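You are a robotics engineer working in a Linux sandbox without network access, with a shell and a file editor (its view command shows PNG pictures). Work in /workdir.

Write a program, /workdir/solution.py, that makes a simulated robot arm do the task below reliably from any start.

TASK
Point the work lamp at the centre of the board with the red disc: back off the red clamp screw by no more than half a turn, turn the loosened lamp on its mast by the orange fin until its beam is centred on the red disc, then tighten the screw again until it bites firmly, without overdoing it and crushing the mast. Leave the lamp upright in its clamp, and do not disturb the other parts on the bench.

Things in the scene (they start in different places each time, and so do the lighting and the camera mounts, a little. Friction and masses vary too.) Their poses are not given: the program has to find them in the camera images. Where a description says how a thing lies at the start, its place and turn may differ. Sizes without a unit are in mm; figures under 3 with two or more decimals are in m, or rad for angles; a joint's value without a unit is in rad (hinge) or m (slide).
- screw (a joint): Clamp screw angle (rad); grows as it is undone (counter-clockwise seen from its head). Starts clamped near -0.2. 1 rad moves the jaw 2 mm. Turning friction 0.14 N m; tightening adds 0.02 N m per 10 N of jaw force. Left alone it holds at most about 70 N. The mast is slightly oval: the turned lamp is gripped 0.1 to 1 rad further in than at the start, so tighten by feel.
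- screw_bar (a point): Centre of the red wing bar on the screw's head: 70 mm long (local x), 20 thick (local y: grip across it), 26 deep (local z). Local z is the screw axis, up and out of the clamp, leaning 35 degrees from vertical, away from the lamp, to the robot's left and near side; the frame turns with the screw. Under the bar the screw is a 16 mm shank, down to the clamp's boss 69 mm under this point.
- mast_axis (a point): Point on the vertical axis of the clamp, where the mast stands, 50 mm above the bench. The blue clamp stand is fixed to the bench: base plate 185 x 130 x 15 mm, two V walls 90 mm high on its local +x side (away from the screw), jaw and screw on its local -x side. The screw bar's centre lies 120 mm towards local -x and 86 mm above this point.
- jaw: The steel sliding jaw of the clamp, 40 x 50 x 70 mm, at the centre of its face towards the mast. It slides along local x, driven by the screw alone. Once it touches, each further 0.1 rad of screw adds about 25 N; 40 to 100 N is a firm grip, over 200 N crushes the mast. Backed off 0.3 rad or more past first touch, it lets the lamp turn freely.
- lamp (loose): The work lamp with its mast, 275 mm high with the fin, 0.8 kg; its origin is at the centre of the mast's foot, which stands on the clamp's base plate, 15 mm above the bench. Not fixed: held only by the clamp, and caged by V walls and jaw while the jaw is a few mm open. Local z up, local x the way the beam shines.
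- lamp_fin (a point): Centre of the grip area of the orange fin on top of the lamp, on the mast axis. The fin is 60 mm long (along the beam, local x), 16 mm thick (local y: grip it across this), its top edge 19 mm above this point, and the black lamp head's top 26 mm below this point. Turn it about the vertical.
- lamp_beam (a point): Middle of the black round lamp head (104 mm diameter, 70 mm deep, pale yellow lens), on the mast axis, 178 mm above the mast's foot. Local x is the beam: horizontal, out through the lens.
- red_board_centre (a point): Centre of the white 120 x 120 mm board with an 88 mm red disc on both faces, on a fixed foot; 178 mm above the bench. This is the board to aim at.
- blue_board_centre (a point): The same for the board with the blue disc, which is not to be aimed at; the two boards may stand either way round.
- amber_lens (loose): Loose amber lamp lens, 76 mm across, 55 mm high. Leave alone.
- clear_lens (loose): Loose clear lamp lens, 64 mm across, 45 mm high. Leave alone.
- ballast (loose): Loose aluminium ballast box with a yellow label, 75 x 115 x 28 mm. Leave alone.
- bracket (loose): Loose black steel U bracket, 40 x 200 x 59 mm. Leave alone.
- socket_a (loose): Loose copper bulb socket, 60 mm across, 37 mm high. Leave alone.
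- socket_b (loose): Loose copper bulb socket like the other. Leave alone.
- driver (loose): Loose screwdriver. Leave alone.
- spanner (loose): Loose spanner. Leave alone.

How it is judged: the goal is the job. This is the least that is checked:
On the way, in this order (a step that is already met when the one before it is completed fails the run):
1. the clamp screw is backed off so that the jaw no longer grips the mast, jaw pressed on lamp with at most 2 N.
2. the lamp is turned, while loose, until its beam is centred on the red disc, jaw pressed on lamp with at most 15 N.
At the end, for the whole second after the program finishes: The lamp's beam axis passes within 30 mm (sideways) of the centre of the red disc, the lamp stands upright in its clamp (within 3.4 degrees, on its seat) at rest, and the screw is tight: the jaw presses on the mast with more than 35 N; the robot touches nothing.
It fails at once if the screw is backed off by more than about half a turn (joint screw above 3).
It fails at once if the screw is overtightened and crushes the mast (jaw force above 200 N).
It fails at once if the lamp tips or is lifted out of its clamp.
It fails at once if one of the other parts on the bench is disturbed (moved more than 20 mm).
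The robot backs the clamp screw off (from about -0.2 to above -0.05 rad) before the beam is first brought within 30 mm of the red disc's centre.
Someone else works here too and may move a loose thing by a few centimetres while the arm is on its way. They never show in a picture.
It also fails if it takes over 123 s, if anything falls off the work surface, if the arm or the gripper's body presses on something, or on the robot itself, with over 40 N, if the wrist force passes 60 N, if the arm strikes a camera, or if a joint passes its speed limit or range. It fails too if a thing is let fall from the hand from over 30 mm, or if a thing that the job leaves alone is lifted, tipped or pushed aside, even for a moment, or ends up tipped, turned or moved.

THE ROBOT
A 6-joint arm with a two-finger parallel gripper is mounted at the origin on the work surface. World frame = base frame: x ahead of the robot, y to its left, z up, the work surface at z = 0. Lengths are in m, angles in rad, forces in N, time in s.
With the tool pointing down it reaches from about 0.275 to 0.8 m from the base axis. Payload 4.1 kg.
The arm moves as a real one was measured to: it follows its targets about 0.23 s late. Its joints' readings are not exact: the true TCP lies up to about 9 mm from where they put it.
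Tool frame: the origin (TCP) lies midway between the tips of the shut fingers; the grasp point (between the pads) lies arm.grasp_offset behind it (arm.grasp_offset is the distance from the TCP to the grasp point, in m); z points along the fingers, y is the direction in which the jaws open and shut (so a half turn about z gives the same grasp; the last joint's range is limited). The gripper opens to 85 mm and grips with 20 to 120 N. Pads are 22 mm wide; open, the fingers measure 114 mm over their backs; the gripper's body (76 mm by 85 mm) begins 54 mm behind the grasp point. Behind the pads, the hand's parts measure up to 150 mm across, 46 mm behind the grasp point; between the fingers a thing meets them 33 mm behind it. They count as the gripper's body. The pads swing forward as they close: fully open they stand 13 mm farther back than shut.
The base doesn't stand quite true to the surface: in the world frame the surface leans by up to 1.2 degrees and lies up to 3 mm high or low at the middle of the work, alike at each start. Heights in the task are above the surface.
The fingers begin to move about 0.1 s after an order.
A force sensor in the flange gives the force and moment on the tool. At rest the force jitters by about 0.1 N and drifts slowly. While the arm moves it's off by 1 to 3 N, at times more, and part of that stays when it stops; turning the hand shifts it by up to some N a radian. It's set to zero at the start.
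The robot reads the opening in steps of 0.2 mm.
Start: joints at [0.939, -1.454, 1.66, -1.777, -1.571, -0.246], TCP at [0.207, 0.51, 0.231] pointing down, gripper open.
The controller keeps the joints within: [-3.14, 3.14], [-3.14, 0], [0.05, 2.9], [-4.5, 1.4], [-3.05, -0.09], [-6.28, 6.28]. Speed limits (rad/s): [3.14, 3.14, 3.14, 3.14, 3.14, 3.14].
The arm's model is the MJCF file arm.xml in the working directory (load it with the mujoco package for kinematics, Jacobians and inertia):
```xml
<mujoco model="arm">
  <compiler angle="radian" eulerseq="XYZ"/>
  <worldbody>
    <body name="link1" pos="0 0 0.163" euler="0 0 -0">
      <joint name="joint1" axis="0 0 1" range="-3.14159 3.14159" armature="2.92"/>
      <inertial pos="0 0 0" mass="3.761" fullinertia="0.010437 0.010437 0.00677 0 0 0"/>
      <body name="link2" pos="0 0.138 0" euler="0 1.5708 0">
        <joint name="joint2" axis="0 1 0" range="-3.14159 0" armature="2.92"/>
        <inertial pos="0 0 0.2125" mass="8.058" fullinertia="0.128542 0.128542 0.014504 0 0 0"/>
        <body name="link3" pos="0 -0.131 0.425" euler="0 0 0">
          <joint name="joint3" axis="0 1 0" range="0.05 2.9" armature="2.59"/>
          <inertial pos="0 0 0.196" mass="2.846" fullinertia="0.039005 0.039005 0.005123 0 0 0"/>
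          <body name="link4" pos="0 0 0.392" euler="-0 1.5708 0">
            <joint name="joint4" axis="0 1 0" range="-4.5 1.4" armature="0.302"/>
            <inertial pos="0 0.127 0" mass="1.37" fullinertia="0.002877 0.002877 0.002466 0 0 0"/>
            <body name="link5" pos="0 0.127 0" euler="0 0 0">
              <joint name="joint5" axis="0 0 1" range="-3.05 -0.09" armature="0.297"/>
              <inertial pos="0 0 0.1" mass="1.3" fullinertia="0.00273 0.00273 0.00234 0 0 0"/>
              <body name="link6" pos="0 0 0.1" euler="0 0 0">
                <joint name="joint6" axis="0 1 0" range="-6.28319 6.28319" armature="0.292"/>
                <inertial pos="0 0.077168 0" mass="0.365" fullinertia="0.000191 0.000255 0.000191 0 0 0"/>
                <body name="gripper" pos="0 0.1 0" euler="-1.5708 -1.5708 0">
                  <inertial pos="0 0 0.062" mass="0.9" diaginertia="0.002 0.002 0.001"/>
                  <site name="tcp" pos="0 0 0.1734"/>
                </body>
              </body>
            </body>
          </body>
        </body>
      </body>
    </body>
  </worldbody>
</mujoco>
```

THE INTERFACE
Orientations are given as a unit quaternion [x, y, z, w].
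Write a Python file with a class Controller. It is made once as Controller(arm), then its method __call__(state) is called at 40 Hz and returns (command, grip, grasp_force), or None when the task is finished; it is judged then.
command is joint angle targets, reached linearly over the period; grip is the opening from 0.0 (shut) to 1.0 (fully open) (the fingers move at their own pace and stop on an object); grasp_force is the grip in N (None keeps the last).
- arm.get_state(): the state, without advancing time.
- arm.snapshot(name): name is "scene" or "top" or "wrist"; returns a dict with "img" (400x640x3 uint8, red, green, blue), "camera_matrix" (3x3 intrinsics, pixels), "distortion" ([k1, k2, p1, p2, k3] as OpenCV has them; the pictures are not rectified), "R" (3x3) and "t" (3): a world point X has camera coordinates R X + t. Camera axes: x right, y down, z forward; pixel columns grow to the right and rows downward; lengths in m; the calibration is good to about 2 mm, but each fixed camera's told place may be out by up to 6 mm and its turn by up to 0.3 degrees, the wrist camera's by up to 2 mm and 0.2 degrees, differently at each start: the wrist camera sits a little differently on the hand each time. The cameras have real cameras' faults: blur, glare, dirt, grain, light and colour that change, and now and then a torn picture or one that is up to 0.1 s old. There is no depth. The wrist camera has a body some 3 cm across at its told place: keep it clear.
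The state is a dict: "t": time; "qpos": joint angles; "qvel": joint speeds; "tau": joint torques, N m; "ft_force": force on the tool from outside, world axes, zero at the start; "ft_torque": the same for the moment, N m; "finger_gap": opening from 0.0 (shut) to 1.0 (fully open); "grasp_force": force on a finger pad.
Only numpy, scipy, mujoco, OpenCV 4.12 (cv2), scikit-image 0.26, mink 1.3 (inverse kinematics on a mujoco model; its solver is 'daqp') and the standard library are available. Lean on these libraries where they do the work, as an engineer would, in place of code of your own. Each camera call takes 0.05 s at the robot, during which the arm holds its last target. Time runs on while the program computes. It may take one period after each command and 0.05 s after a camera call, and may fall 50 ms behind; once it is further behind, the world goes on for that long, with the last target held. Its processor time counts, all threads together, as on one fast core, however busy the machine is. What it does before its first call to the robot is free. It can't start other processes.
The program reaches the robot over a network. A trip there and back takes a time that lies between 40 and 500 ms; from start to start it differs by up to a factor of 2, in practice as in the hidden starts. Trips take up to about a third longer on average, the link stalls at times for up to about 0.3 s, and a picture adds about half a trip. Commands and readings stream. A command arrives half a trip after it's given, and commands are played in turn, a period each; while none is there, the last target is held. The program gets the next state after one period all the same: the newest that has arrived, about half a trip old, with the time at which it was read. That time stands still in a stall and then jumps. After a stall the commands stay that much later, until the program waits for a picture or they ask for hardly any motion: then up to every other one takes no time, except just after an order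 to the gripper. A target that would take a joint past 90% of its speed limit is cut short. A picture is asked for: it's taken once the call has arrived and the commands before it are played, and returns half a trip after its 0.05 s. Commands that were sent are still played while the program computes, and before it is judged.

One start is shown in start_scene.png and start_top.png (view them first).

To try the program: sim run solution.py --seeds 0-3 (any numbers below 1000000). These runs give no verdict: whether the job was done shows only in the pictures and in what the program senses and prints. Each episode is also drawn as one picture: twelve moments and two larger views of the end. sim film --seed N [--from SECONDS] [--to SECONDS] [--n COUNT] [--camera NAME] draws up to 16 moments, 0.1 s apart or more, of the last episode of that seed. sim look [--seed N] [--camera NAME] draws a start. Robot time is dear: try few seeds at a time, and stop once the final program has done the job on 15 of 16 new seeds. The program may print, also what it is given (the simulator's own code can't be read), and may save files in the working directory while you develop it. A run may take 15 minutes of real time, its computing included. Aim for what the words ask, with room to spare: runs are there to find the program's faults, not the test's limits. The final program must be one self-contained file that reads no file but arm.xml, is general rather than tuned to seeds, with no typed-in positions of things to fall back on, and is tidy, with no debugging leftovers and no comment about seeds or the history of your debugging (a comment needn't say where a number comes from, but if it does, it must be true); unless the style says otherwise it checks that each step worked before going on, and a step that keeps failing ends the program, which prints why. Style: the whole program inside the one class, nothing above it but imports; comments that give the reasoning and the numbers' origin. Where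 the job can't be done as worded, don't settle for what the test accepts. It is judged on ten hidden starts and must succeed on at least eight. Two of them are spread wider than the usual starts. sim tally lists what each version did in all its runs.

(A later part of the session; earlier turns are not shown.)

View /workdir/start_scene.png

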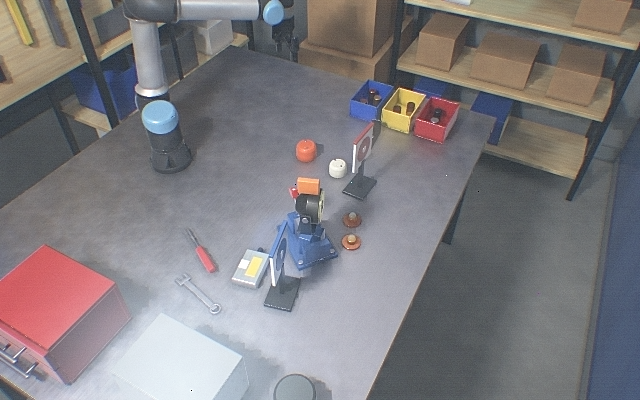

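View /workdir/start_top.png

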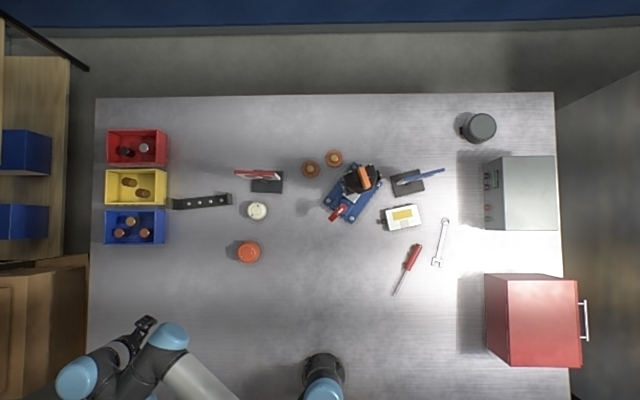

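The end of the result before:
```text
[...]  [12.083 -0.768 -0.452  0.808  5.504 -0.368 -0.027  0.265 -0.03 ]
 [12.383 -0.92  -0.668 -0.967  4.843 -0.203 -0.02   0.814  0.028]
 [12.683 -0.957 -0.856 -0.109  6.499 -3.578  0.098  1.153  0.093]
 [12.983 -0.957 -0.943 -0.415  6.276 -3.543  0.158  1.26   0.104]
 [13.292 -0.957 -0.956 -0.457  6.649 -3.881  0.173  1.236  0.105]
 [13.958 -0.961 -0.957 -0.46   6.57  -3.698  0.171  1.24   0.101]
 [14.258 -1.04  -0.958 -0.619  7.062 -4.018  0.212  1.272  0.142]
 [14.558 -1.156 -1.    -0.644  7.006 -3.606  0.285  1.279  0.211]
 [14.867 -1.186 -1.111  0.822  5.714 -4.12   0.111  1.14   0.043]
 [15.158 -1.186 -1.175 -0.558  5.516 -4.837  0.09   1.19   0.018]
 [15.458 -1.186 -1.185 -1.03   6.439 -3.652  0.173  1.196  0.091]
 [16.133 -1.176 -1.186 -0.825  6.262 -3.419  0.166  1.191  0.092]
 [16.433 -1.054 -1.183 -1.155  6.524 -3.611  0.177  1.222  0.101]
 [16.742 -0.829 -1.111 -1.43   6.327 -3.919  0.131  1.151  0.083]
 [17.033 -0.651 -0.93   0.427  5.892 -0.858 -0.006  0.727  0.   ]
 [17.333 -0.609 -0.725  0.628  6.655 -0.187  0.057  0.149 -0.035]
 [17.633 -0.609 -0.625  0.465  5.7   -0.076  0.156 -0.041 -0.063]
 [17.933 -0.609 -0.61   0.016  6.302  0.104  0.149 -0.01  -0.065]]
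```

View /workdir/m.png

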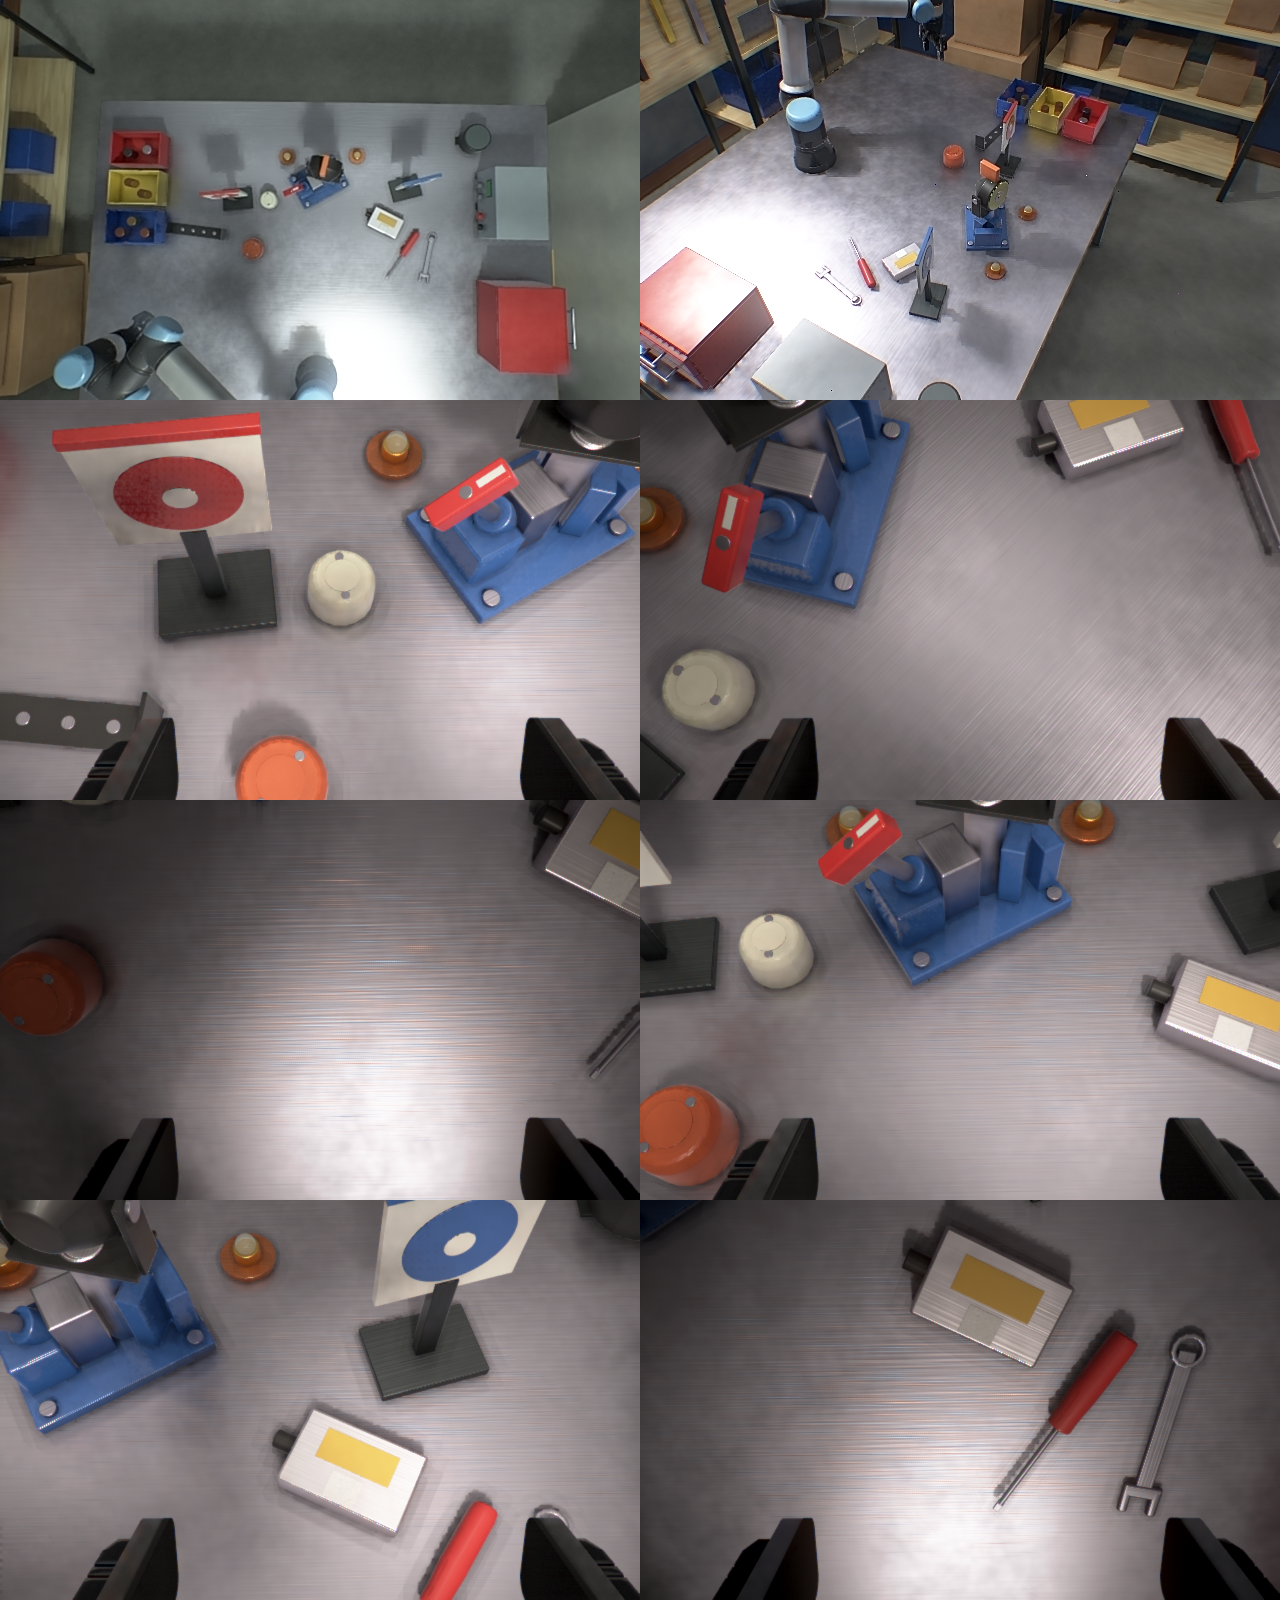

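```bash
cd /workdir; mkdir -p tops; time (for s in $(seq 100 147); do f=$(sim look --seed $s --camera top | sed 's/picture: //'); mv $f tops/$s.png; done); python -c "
import cv2,numpy as np,pickle,mujoco,glob
np.set_printoptions(precision=4,suppress=True,linewidth=200)
o,l=pickle.load(open('d/p1_0.pkl','rb'))
m=mujoco.MjModel.from_xml_path('arm.xml'); d=mujoco.MjData(m)
for c in o[4:]:
    d.qpos[:]=c['q']; mujoco.mj_kinematics(m,d);p=d.site_xpos[0]; R=d.site_xmat[0].reshape(3,3)
    print(R.T@(-c['R'].T@c['t']-p), (R.T@c['R'].T)[:,2])
print(o[0]['R'],o[0]['t'],o[0]['camera_matrix'],o[0]['distortion'])
ims=[cv2.imread(f)[110:290,170:490] for f in sorted(glob.glob('tops/*.png'))]
cv2.imwrite('m.png',np.vstack([np.hstack(ims[i:i+6]) for i in range(0,48,6)]))
"
```

View /workdir/m.png

```text
[ 0.082  -0.0088 -0.1432] [-0.3188 -0.0003  0.9478]
[ 0.0822 -0.0088 -0.1432] [-0.319  -0.      0.9478]
[ 0.0821 -0.0088 -0.1433] [-0.319  -0.0004  0.9478]
[ 0.082  -0.0089 -0.1432] [-0.3188 -0.0002  0.9478]
[ 0.0821 -0.0086 -0.1432] [-0.319  -0.0004  0.9478]
[ 0.0822 -0.0089 -0.1432] [-0.3193 -0.0002  0.9477]
[[ 0.0123 -0.9997 -0.0231]
 [-0.9957 -0.0101 -0.0926]
 [ 0.0923  0.0241 -0.9954]] [-0.0076  0.6242  1.2824] [[365.2889   0.     319.5   ]
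 [  0.     365.2889 199.5   ]
 [  0.       0.       1.    ]] [-0.05  0.06  0.    0.    0.  ]

real	1m39.269s
user	0m1.449s
sys	0m0.384s
```

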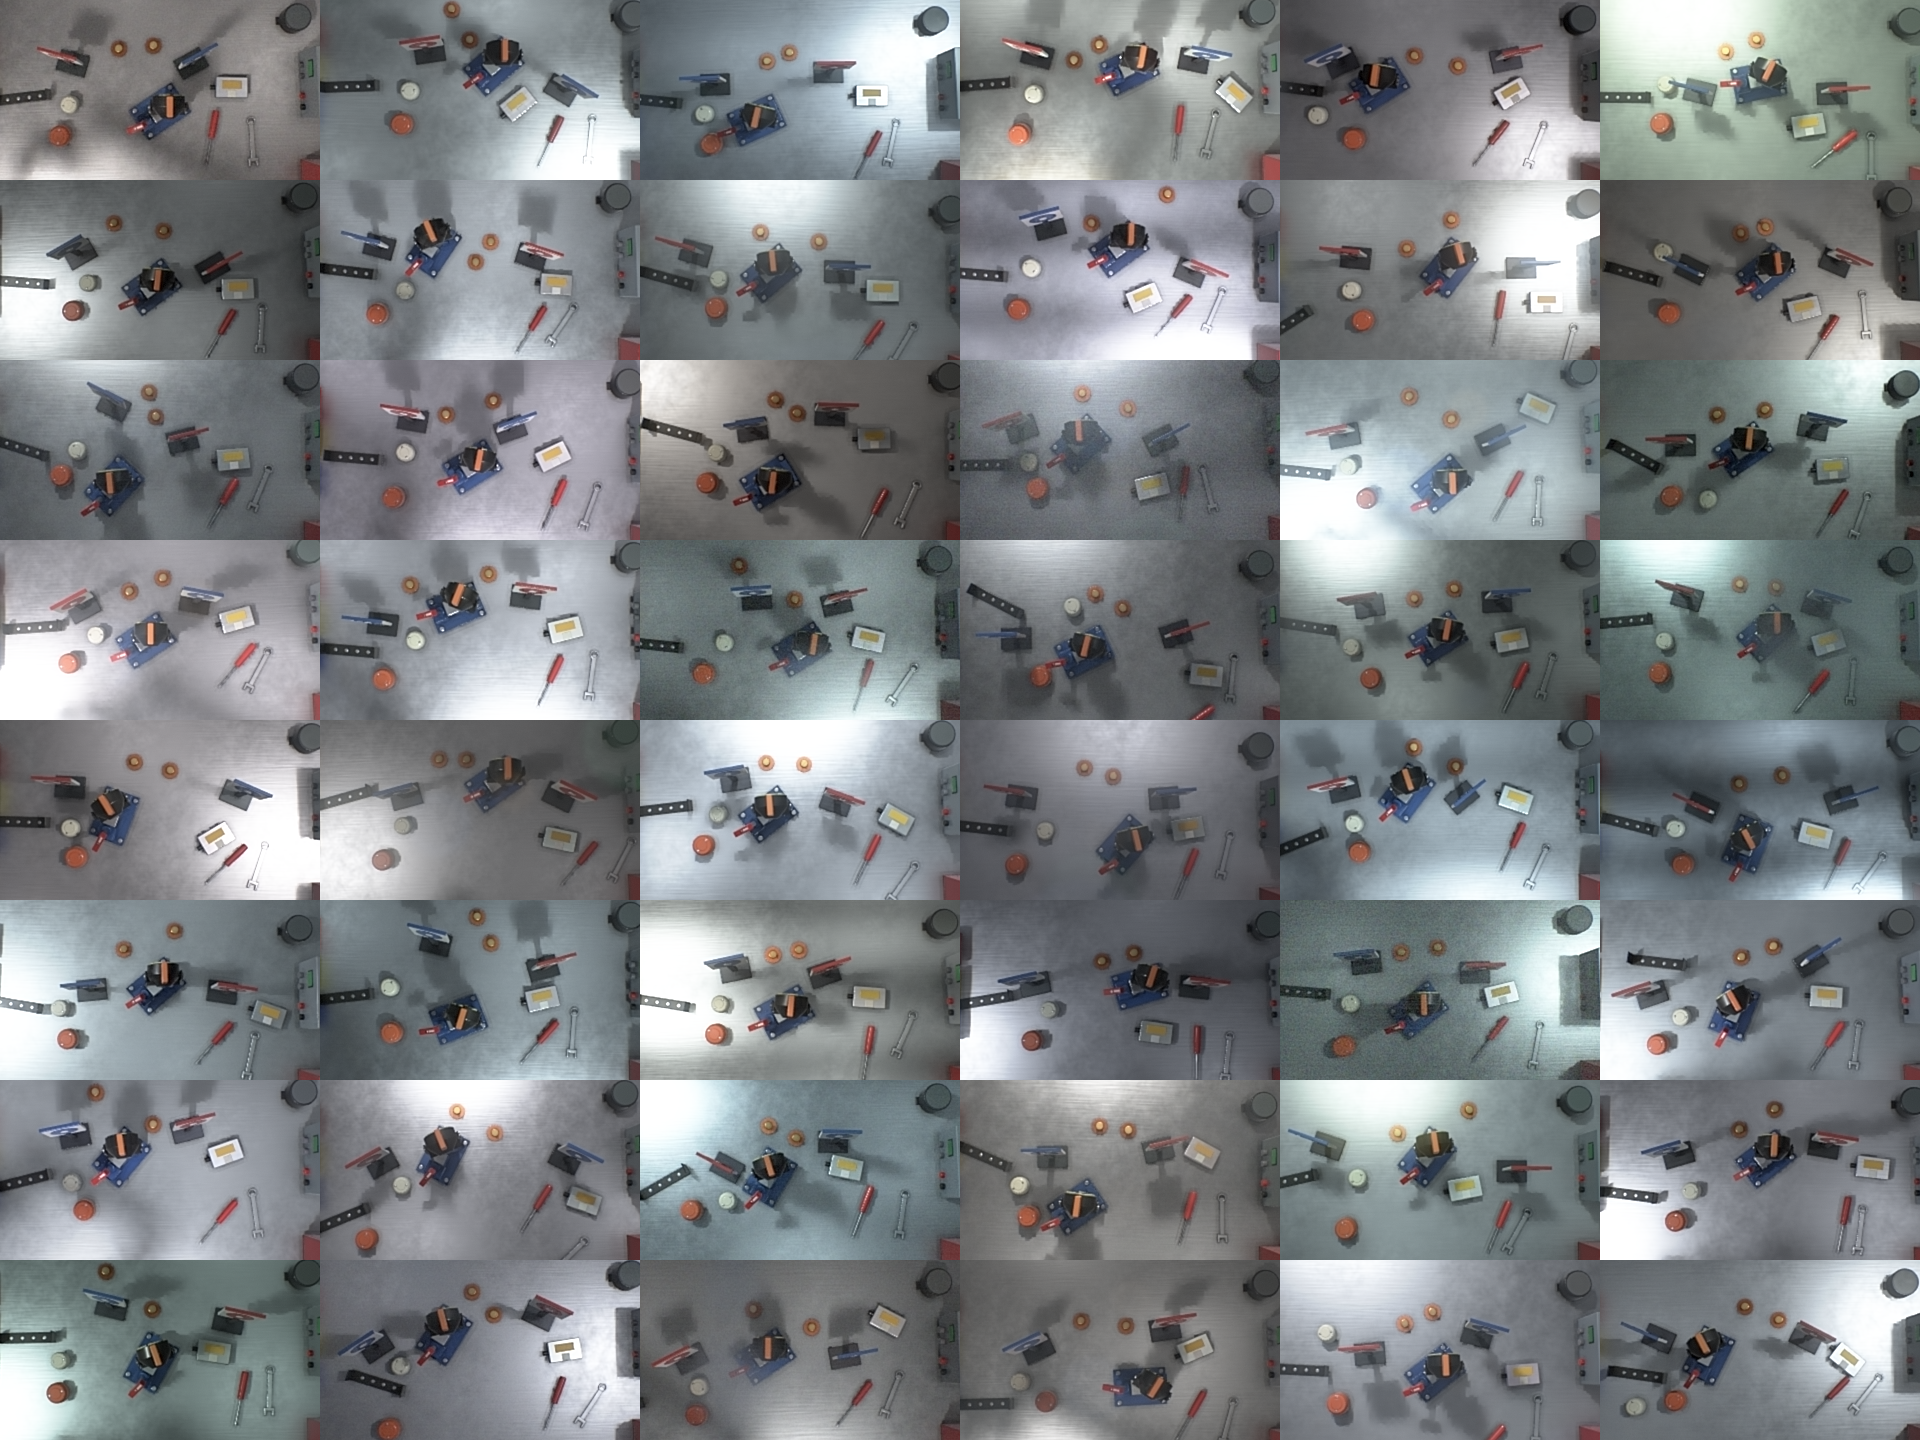

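```bash
cd /workdir; cat > c0.py <<'E'
import cv2,numpy as np,pickle,glob,time
from scipy import ndimage
CELL=0.003; X0,Y0=0.2,-0.6; NX,NY=250,400
def plan(cam,img,z):
    H=cam['R']@np.array([[0,CELL,X0],[CELL,0,Y0],[0,0,z]]); H[:,2]+=cam['t']
    mx,my=cv2.initUndistortRectifyMap(cam['camera_matrix'],cam['distortion'],np.linalg.inv(H),np.eye(3),(NY,NX),cv2.CV_32FC1)
    return cv2.remap(img,mx,my,cv2.INTER_LINEAR,borderMode=cv2.BORDER_REPLICATE)
def shift(m,d):
    return cv2.warpAffine(m,np.float32([[1,0,-d[1]/CELL],[0,1,-d[0]/CELL]]),m.shape[::-1],borderMode=cv2.BORDER_REPLICATE)
def ridge(m,length,flank):
    m=cv2.GaussianBlur(m,(0,0),1.0); out=[]
    A=np.arange(24)*np.pi/24
    for a in A:
        u=np.array([np.cos(a),np.sin(a)]); n=np.array([-u[1],u[0]])
        s=sum(shift(m,u*k*length/9) for k in(-1,0,1))/3
        r=s-np.maximum(shift(s,n*flank),shift(s,-n*flank))
        f,b=shift(r,u*length/3),shift(r,-u*length/3)
        out.append(np.minimum(np.minimum(f,b),r)+(f+b+r)/6)
    out=np.array(out); return np.maximum(out.max(0),0),A[out.argmax(0)]
def xy(i): return np.array([X0+CELL*i[0],Y0+CELL*i[1]])
def peaks(s,n=3):
    s=s.copy(); o=[]
    for k in range(n):
        i=np.unravel_index(s.argmax(),s.shape); o.append((s[i],i)); cv2.circle(s,(int(i[1]),int(i[0])),25,0,-1)
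    return o
def survey(cam):
    img=cam['img'].astype(np.float32); img/=np.median(plan(cam,img,0).reshape(-1,3),axis=0)
    r,g,b=cv2.split(img); lum=cv2.GaussianBlur((r+g+b)/3,(0,0),6)+0.3
    fin,fa=ridge(plan(cam,(r-b)/lum,0.29),0.06,0.018)
    blue=np.maximum(cv2.blur(np.maximum(plan(cam,(b-r)/lum,0.02),0),(50,50)),0)
    red=plan(cam,(r-g)/lum,0.145)
    bar,_=ridge(red,0.055,0.022)
    az=np.arange(72)*np.pi/36
    ring=np.array([shift(bar,0.125*np.array([np.cos(a),np.sin(a)])) for a in az])
    P=peaks(fin*blue*np.sqrt(ring.max(0))); i=P[0][1]; mast=xy(i); a=az[ring[:,i[0],i[1]].argmax()]
    rim,ra=ridge(plan(cam,(r-g)/lum,0.238),0.12,0.013)
    gx,gy=np.mgrid[:NX,:NY]; dist=np.hypot(gx-i[0],gy-i[1])*CELL
    foot=plan(cam,np.log((r+g+b)/3+0.05),0.01); dark=np.maximum(cv2.medianBlur((foot*40+160).clip(0,255).astype(np.uint8),61)/40.-4-cv2.blur(foot,(20,20)),0)
    Q=peaks(rim*(dist>0.1)*(dist<0.55)*(np.minimum(dark,0.3)+0.03))
    return mast,fa[i],a,P,[(xy(j),ra[j],s) for s,j in Q]
if __name__=='__main__':
    o,l=pickle.load(open('d/p1_0.pkl','rb')); cam=dict(o[0]); ims=[]
    def pr(p): return tuple(cv2.projectPoints(np.array([p]),cv2.Rodrigues(cam['R'])[0],cam['t'],cam['camera_matrix'],cam['distortion'])[0].ravel().round().astype(int))
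    for f in sorted(glob.glob('tops/*.png')):
        im=cv2.imread(f); cam['img']=im[...,::-1]; t=time.process_time(); m,fa,a,P,Q=survey(cam)
        print(f,m.round(2),round(np.degrees(a)),'lamp ratio %.2f'%(P[1][0]/P[0][0]),'board ratio %.2f'%(Q[1][2]/Q[0][2]),Q[0][0].round(2),Q[1][0].round(2),'dist %.2f'%np.linalg.norm(Q[0][0]-m),round(time.process_time()-t,2))
        u=lambda a:np.array([np.cos(a),np.sin(a)])
        cv2.line(im,pr(np.r_[m-.03*u(fa),.29]),pr(np.r_[m+.03*u(fa),.29]),(0,255,0)); cv2.circle(im,pr(np.r_[m+.125*u(a),.145]),3,(0,255,255))
        cv2.line(im,pr(np.r_[Q[0][0]-.06*u(Q[0][1]),.238]),pr(np.r_[Q[0][0]+.06*u(Q[0][1]),.238]),(0,255,0))
        ims.append(im[110:290,170:490])
    cv2.imwrite('m.png',np.vstack([np.hstack(ims[i:i+6]) for i in range(0,48,6)]))
E
python c0.py
```

View /workdir/m.png

```text
tops/100.png [ 0.55 -0.06] 120 lamp ratio 0.53 board ratio 0.30 [0.71 0.28] [0.49 0.03] dist 0.38 0.5
tops/101.png [0.52 0.6 ] 90 lamp ratio 0.61 board ratio 0.34 [0.76 0.15] [0.78 0.57] dist 0.50 0.44
tops/102.png [0.48 0.6 ] 90 lamp ratio 0.97 board ratio 0.82 [0.52 0.1 ] [0.48 0.16] dist 0.50 0.43
tops/103.png [ 0.7 -0.1] 110 lamp ratio 0.57 board ratio 0.32 [0.74 0.26] [0.64 0.01] dist 0.36 0.4
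tops/104.png [0.64 0.15] 115 lamp ratio 0.36 board ratio 0.45 [ 0.73 -0.28] [0.58 0.24] dist 0.45 0.4
tops/105.png [0.51 0.6 ] 90 lamp ratio 0.69 board ratio 0.21 [0.82 0.58] [0.58 0.39] dist 0.31 0.45
tops/106.png [ 0.57 -0.03] 125 lamp ratio 0.61 board ratio 0.31 [ 0.62 -0.22] [0.5  0.06] dist 0.19 0.45
tops/107.png [0.71 0.11] 140 lamp ratio 0.62 board ratio 0.68 [ 0.66 -0.23] [0.61 0.17] dist 0.34 0.42
tops/108.png [0.5 0.6] 90 lamp ratio 0.34 board ratio 0.35 [0.68 0.34] [0.55 0.12] dist 0.32 0.45
tops/109.png [ 0.7  -0.07] 120 lamp ratio 0.49 board ratio 0.68 [ 0.61 -0.3 ] [0.63 0.03] dist 0.25 0.45
tops/110.png [0.49 0.59] 90 lamp ratio 0.26 board ratio 0.50 [0.66 0.27] [0.72 0.6 ] dist 0.37 0.43
tops/111.png [ 0.62 -0.09] 125 lamp ratio 0.89 board ratio 0.87 [ 0.64 -0.32] [0.55 0.01] dist 0.24 0.43
tops/112.png [0.5  0.11] 135 lamp ratio 0.24 board ratio 0.36 [ 0.65 -0.11] [0.43 0.17] dist 0.27 0.47
tops/113.png [ 0.57 -0.03] 120 lamp ratio 0.62 board ratio 0.53 [0.73 0.21] [0.51 0.06] dist 0.29 0.42
tops/114.png [0.5  0.04] 115 lamp ratio 0.25 board ratio 0.53 [ 0.74 -0.15] [0.46 0.13] dist 0.31 0.42
tops/115.png [0.65 0.08] 130 lamp ratio 0.63 board ratio 0.77 [ 0.52 -0.23] [0.7  0.33] dist 0.34 0.43
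tops/116.png [ 0.51 -0.07] 125 lamp ratio 0.55 board ratio 0.34 [0.66 0.31] [0.44 0.02] dist 0.41 0.44
tops/117.png [0.49 0.6 ] 90 lamp ratio 0.51 board ratio 0.36 [0.64 0.24] [0.56 0.09] dist 0.39 0.42
tops/118.png [ 0.59 -0.01] 120 lamp ratio 0.46 board ratio 0.17 [0.7  0.24] [0.53 0.08] dist 0.27 0.41
tops/119.png [0.7  0.03] 110 lamp ratio 0.61 board ratio 0.98 [ 0.74 -0.19] [0.65 0.13] dist 0.23 0.43
tops/120.png [0.51 0.58] 100 lamp ratio 0.81 board ratio 0.31 [0.5  0.03] [0.58 0.49] dist 0.55 0.42
tops/121.png [0.55 0.06] 115 lamp ratio 0.23 board ratio 0.37 [ 0.61 -0.23] [0.5  0.15] dist 0.30 0.43
tops/122.png [ 0.6  -0.06] 120 lamp ratio 0.77 board ratio 0.52 [0.54 0.04] [0.7  0.23] dist 0.11 0.43
tops/123.png [0.51 0.6 ] 90 lamp ratio 0.35 board ratio 0.42 [0.73 0.21] [0.64 0.59] dist 0.45 0.43
tops/124.png [0.61 0.12] 160 lamp ratio 0.62 board ratio 0.36 [0.7 0.3] [0.51 0.14] dist 0.20 0.39
tops/125.png [ 0.72 -0.12] 120 lamp ratio 0.39 board ratio 0.31 [ 0.66 -0.35] [ 0.65 -0.02] dist 0.24 0.4
tops/126.png [0.51 0.6 ] 90 lamp ratio 0.68 board ratio 0.25 [0.57 0.1 ] [0.65 0.07] dist 0.50 0.39
tops/127.png [ 0.52 -0.08] 135 lamp ratio 0.71 board ratio 0.22 [0.66 0.32] [ 0.44 -0.01] dist 0.43 0.4
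tops/128.png [0.69 0.06] 140 lamp ratio 0.66 board ratio 0.50 [0.68 0.3 ] [ 0.54 -0.27] dist 0.24 0.41
tops/129.png [0.52 0.  ] 160 lamp ratio 0.45 board ratio 0.29 [0.62 0.16] [0.42 0.03] dist 0.19 0.41
tops/130.png [ 0.65 -0.05] 130 lamp ratio 0.72 board ratio 0.45 [ 0.62 -0.26] [0.57 0.04] dist 0.22 0.42
tops/131.png [0.52 0.02] 110 lamp ratio 0.55 board ratio 0.74 [ 0.7  -0.25] [ 0.48 -0.24] dist 0.32 0.42
tops/132.png [ 0.55 -0.01] 115 lamp ratio 0.63 board ratio 0.39 [ 0.68 -0.13] [0.5  0.09] dist 0.18 0.44
tops/133.png [ 0.64 -0.13] 105 lamp ratio 0.55 board ratio 0.36 [ 0.64 -0.31] [ 0.6  -0.02] dist 0.18 0.41
tops/134.png [0.56 0.01] 125 lamp ratio 0.44 board ratio 0.47 [ 0.68 -0.16] [0.49 0.1 ] dist 0.21 0.4
tops/135.png [0.57 0.04] 155 lamp ratio 0.86 board ratio 0.94 [0.6  0.36] [0.46 0.08] dist 0.32 0.45
tops/136.png [0.67 0.08] 135 lamp ratio 0.59 board ratio 0.60 [ 0.76 -0.13] [0.53 0.57] dist 0.23 0.43
tops/137.png [0.51 0.56] 90 lamp ratio 0.64 board ratio 0.64 [0.64 0.33] [0.58 0.12] dist 0.26 0.41
tops/138.png [0.61 0.05] 145 lamp ratio 0.74 board ratio 0.76 [0.61 0.2 ] [0.51 0.57] dist 0.15 0.41
tops/139.png [0.49 0.09] 120 lamp ratio 0.93 board ratio 0.46 [ 0.69 -0.17] [ 0.5  -0.25] dist 0.32 0.45
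tops/140.png [0.59 0.04] 330 lamp ratio 0.80 board ratio 0.37 [ 0.61 -0.29] [ 0.69 -0.02] dist 0.34 0.44
tops/141.png [ 0.67 -0.07] 125 lamp ratio 0.50 board ratio 0.43 [ 0.71 -0.28] [0.6  0.01] dist 0.20 0.41
tops/142.png [ 0.59 -0.02] 150 lamp ratio 0.76 board ratio 0.73 [ 0.72 -0.31] [0.49 0.03] dist 0.31 0.4
tops/143.png [0.49 0.6 ] 90 lamp ratio 0.47 board ratio 0.37 [0.59 0.13] [0.73 0.59] dist 0.48 0.41
tops/144.png [0.6  0.06] 120 lamp ratio 0.27 board ratio 0.43 [0.57 0.37] [ 0.48 -0.22] dist 0.31 0.44
tops/145.png [ 0.49 -0.14] 95 lamp ratio 0.81 board ratio 0.49 [ 0.7  -0.21] [ 0.49 -0.02] dist 0.22 0.43
tops/146.png [0.49 0.04] 310 lamp ratio 0.97 board ratio 0.44 [0.61 0.22] [ 0.56 -0.05] dist 0.22 0.43
tops/147.png [0.48 0.59] 90 lamp ratio 0.66 board ratio 1.00 [0.63 0.14] [0.52 0.17] dist 0.47 0.46
```

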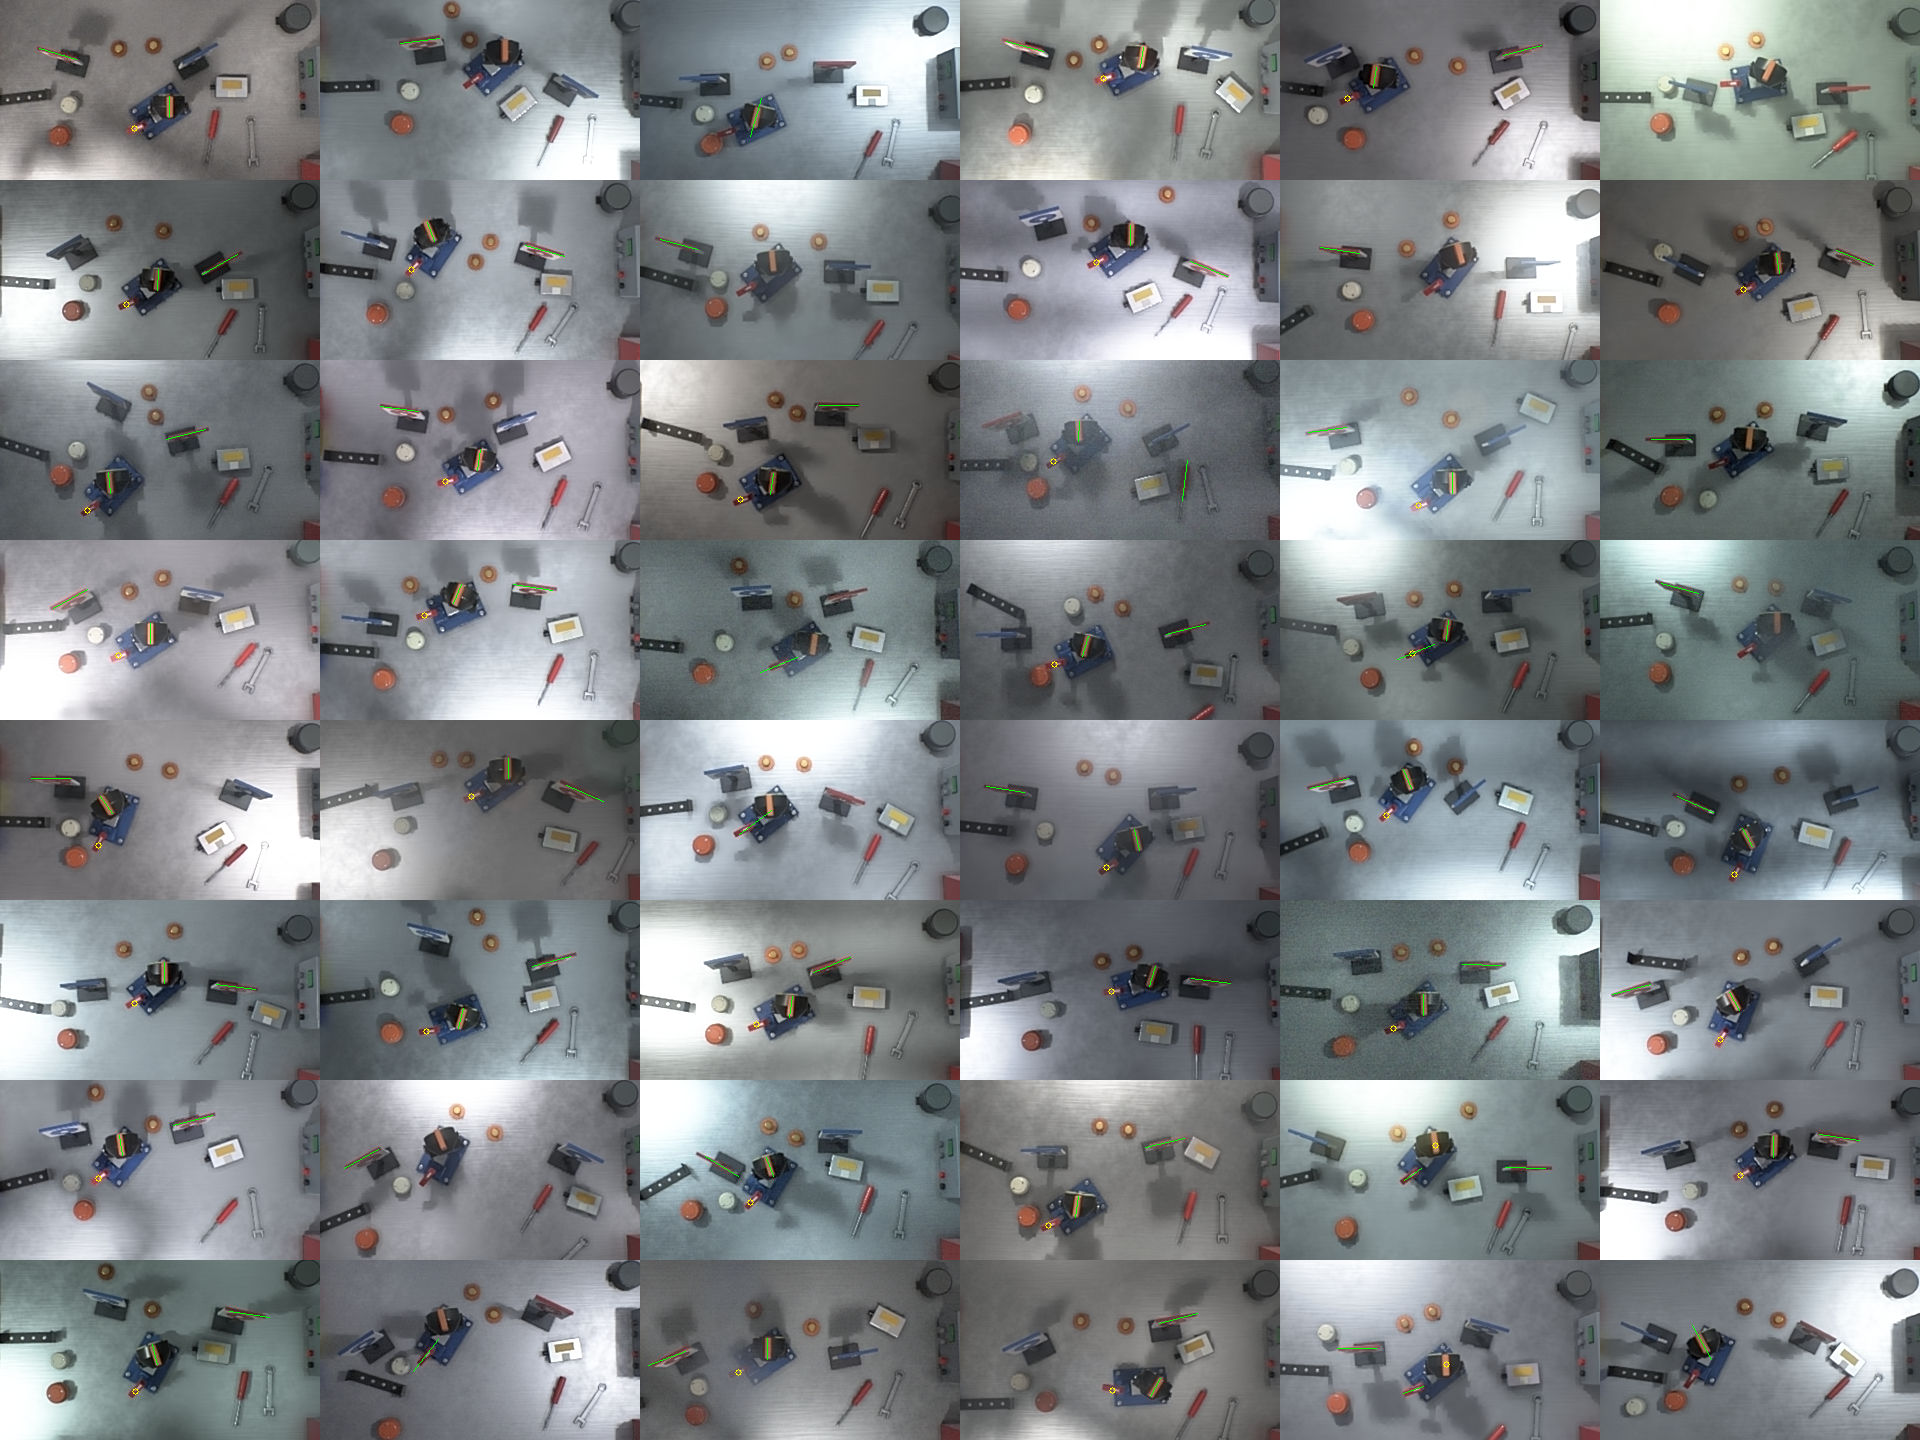

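```bash
cd /workdir; python - <<'E'
s=open('c0.py').read()
a=s.index("    fin,fa="); b=s.index("    return mast")
s=s[:a]+'''    red=(r-g)/lum; grey=(r+g+b)/3
    gx,gy=np.mgrid[:NX,:NY]; pos=np.dstack([X0+CELL*gx,Y0+CELL*gy])
    fin,fa=ridge(plan(cam,red,0.29),0.06,0.018)
    fin=np.sqrt(fin*ridge(plan(cam,(g-b*0.5)/lum,0.29),0.06,0.018)[0])
    head=np.maximum(1-cv2.medianBlur(plan(cam,(np.maximum(np.maximum(r,g),b)*100).clip(0,255).astype(np.uint8),0.23),25)/100.,0.05)
    blue=cv2.blur(plan(cam,((b-r)/lum).clip(0,0.2),0.02),(50,50))
    bar,_=ridge(plan(cam,(r-g-np.maximum(g-b,0))/lum,0.145),0.055,0.022)
    az=np.radians(np.arange(60,215,5))
    ring=np.array([shift(bar,0.125*np.array([np.cos(a),np.sin(a)])) for a in az])
    P=peaks(fin*head*blue*np.sqrt(ring.max(0))*(np.linalg.norm(pos,axis=2)<0.85)); i=P[0][1]; mast=xy(i); a=az[ring[:,i[0],i[1]].argmax()]
    rim,ra=ridge(plan(cam,red,0.238),0.14,0.012)
    dist=np.linalg.norm(pos-mast,axis=2); dbar=np.linalg.norm(pos-mast-0.11*np.array([np.cos(a),np.sin(a)]),axis=2)
    foot=plan(cam,np.log(np.maximum(np.maximum(r,g),b)+0.05),0.01); dark=np.maximum(cv2.medianBlur((foot*40+160).clip(0,255).astype(np.uint8),61)/40.-4-cv2.blur(foot,(20,20)),0)
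    Q=peaks(rim*(dist>0.1)*(dist<0.55)*(dbar>0.06)*(np.minimum(dark,0.2)+0.01))
'''+s[b:]
open('c0.py','w').write(s)
E
python c0.py
```

View /workdir/m.png

```text
tops/100.png [ 0.55 -0.06] 120 lamp ratio 0.05 board ratio 0.08 [0.71 0.28] [0.46 0.27] dist 0.38 0.63
tops/101.png [ 0.71 -0.11] 125 lamp ratio 0.77 board ratio 0.12 [0.76 0.15] [0.61 0.36] dist 0.26 0.54
tops/102.png [0.52 0.09] 115 lamp ratio 0.63 board ratio 0.20 [ 0.69 -0.13] [ 0.7  -0.21] dist 0.28 0.52
tops/103.png [ 0.7 -0.1] 110 lamp ratio 0.19 board ratio 0.11 [0.74 0.27] [0.72 0.19] dist 0.37 0.52
tops/104.png [0.64 0.15] 115 lamp ratio 0.04 board ratio 0.18 [ 0.73 -0.28] [ 0.48 -0.21] dist 0.45 0.53
tops/105.png [ 0.65 -0.06] 100 lamp ratio 0.48 board ratio 0.24 [ 0.61 -0.31] [ 0.6  -0.23] dist 0.26 0.54
tops/106.png [ 0.57 -0.03] 125 lamp ratio 0.09 board ratio 0.13 [ 0.63 -0.22] [ 0.66 -0.29] dist 0.20 0.55
tops/107.png [0.71 0.11] 140 lamp ratio 0.15 board ratio 0.22 [ 0.66 -0.23] [0.52 0.57] dist 0.34 0.56
tops/108.png [0.52 0.57] 100 lamp ratio 0.65 board ratio 0.28 [0.68 0.35] [0.57 0.1 ] dist 0.27 0.54
tops/109.png [ 0.7  -0.07] 120 lamp ratio 0.10 board ratio 0.46 [ 0.61 -0.31] [ 0.5  -0.22] dist 0.26 0.55
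tops/110.png [0.49 0.6 ] 90 lamp ratio 0.62 board ratio 0.46 [0.66 0.27] [0.72 0.6 ] dist 0.37 0.55
tops/111.png [ 0.62 -0.09] 125 lamp ratio 0.45 board ratio 0.35 [ 0.64 -0.32] [ 0.44 -0.25] dist 0.24 0.56
tops/112.png [0.5  0.11] 135 lamp ratio 0.20 board ratio 0.12 [ 0.65 -0.11] [ 0.45 -0.22] dist 0.27 0.54
tops/113.png [ 0.57 -0.03] 120 lamp ratio 0.23 board ratio 0.19 [0.73 0.21] [ 0.48 -0.27] dist 0.29 0.52
tops/114.png [0.5  0.04] 115 lamp ratio 0.10 board ratio 0.17 [ 0.74 -0.15] [0.5  0.24] dist 0.31 0.52
tops/115.png [0.53 0.57] 100 lamp ratio 0.28 board ratio 0.36 [0.7  0.33] [0.59 0.14] dist 0.30 0.52
tops/116.png [ 0.51 -0.07] 125 lamp ratio 0.02 board ratio 0.06 [0.66 0.31] [0.46 0.19] dist 0.41 0.52
tops/117.png [ 0.63 -0.01] 120 lamp ratio 0.60 board ratio 0.15 [0.64 0.24] [0.64 0.32] dist 0.25 0.51
tops/118.png [ 0.59 -0.01] 120 lamp ratio 0.01 board ratio 0.14 [0.7  0.24] [0.66 0.32] dist 0.27 0.52
tops/119.png [0.7  0.03] 110 lamp ratio 0.33 board ratio 0.56 [ 0.74 -0.2 ] [0.52 0.54] dist 0.23 0.53
tops/120.png [ 0.56 -0.07] 120 lamp ratio 0.88 board ratio 0.10 [ 0.71 -0.17] [0.55 0.4 ] dist 0.18 0.52
tops/121.png [0.55 0.06] 115 lamp ratio 0.07 board ratio 0.25 [ 0.61 -0.23] [ 0.38 -0.32] dist 0.30 0.56
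tops/122.png [ 0.6  -0.06] 120 lamp ratio 0.30 board ratio 0.77 [0.7  0.23] [ 0.52 -0.3 ] dist 0.30 0.55
tops/123.png [0.53 0.57] 100 lamp ratio 0.38 board ratio 0.49 [0.73 0.21] [0.64 0.6 ] dist 0.42 0.55
tops/124.png [0.61 0.12] 160 lamp ratio 0.25 board ratio 0.42 [0.7 0.3] [0.73 0.6 ] dist 0.20 0.57
tops/125.png [ 0.72 -0.12] 120 lamp ratio 0.03 board ratio 0.18 [ 0.66 -0.34] [ 0.7  -0.28] dist 0.24 0.55
tops/126.png [0.61 0.05] 125 lamp ratio 0.67 board ratio 0.19 [ 0.65 -0.17] [ 0.49 -0.25] dist 0.22 0.55
tops/127.png [ 0.52 -0.08] 135 lamp ratio 0.35 board ratio 0.12 [0.66 0.32] [ 0.5  -0.27] dist 0.43 0.53
tops/128.png [0.69 0.06] 140 lamp ratio 0.26 board ratio 0.42 [0.68 0.32] [ 0.54 -0.27] dist 0.26 0.53
tops/129.png [0.52 0.  ] 160 lamp ratio 0.23 board ratio 0.15 [0.62 0.17] [ 0.48 -0.28] dist 0.19 0.55
tops/130.png [ 0.64 -0.05] 125 lamp ratio 0.06 board ratio 0.11 [ 0.62 -0.27] [0.46 0.24] dist 0.22 0.55
tops/131.png [0.52 0.02] 110 lamp ratio 0.33 board ratio 0.55 [ 0.7  -0.26] [ 0.48 -0.24] dist 0.33 0.52
tops/132.png [ 0.55 -0.01] 115 lamp ratio 0.11 board ratio 0.15 [ 0.68 -0.13] [ 0.66 -0.06] dist 0.18 0.54
tops/133.png [ 0.64 -0.13] 105 lamp ratio 0.05 board ratio 0.20 [ 0.64 -0.31] [ 0.64 -0.23] dist 0.18 0.54
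tops/134.png [0.56 0.01] 125 lamp ratio 0.40 board ratio 0.22 [ 0.68 -0.16] [0.6 0.4] dist 0.21 0.54
tops/135.png [0.57 0.04] 155 lamp ratio 0.01 board ratio 0.38 [0.6  0.36] [0.5  0.58] dist 0.32 0.52
tops/136.png [0.67 0.08] 135 lamp ratio 0.14 board ratio 0.53 [ 0.76 -0.14] [0.53 0.58] dist 0.23 0.51
tops/137.png [0.69 0.08] 150 lamp ratio 0.76 board ratio 0.34 [0.64 0.32] [0.51 0.58] dist 0.25 0.55
tops/138.png [0.61 0.05] 145 lamp ratio 0.13 board ratio 0.67 [0.62 0.21] [0.51 0.57] dist 0.16 0.57
tops/139.png [0.49 0.09] 120 lamp ratio 0.40 board ratio 0.74 [ 0.69 -0.18] [ 0.5  -0.25] dist 0.33 0.56
tops/140.png [ 0.68 -0.02] 135 lamp ratio 0.13 board ratio 0.10 [ 0.61 -0.3 ] [0.57 0.43] dist 0.28 0.57
tops/141.png [ 0.67 -0.08] 125 lamp ratio 0.19 board ratio 0.16 [ 0.71 -0.28] [ 0.72 -0.2 ] dist 0.20 0.56
tops/142.png [ 0.58 -0.03] 145 lamp ratio 0.02 board ratio 0.40 [ 0.72 -0.31] [0.64 0.39] dist 0.31 0.54
tops/143.png [0.69 0.08] 145 lamp ratio 0.89 board ratio 0.45 [ 0.74 -0.26] [0.73 0.59] dist 0.34 0.55
tops/144.png [0.6  0.06] 120 lamp ratio 0.30 board ratio 0.28 [0.57 0.37] [ 0.48 -0.22] dist 0.31 0.55
tops/145.png [ 0.49 -0.14] 95 lamp ratio 0.26 board ratio 0.28 [ 0.7  -0.21] [ 0.69 -0.13] dist 0.22 0.52
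tops/146.png [ 0.55 -0.05] 125 lamp ratio 0.07 board ratio 0.42 [0.61 0.21] [ 0.35 -0.2 ] dist 0.27 0.5
tops/147.png [0.61 0.13] 150 lamp ratio 0.60 board ratio 0.65 [0.71 0.6 ] [0.49 0.6 ] dist 0.48 0.53
```

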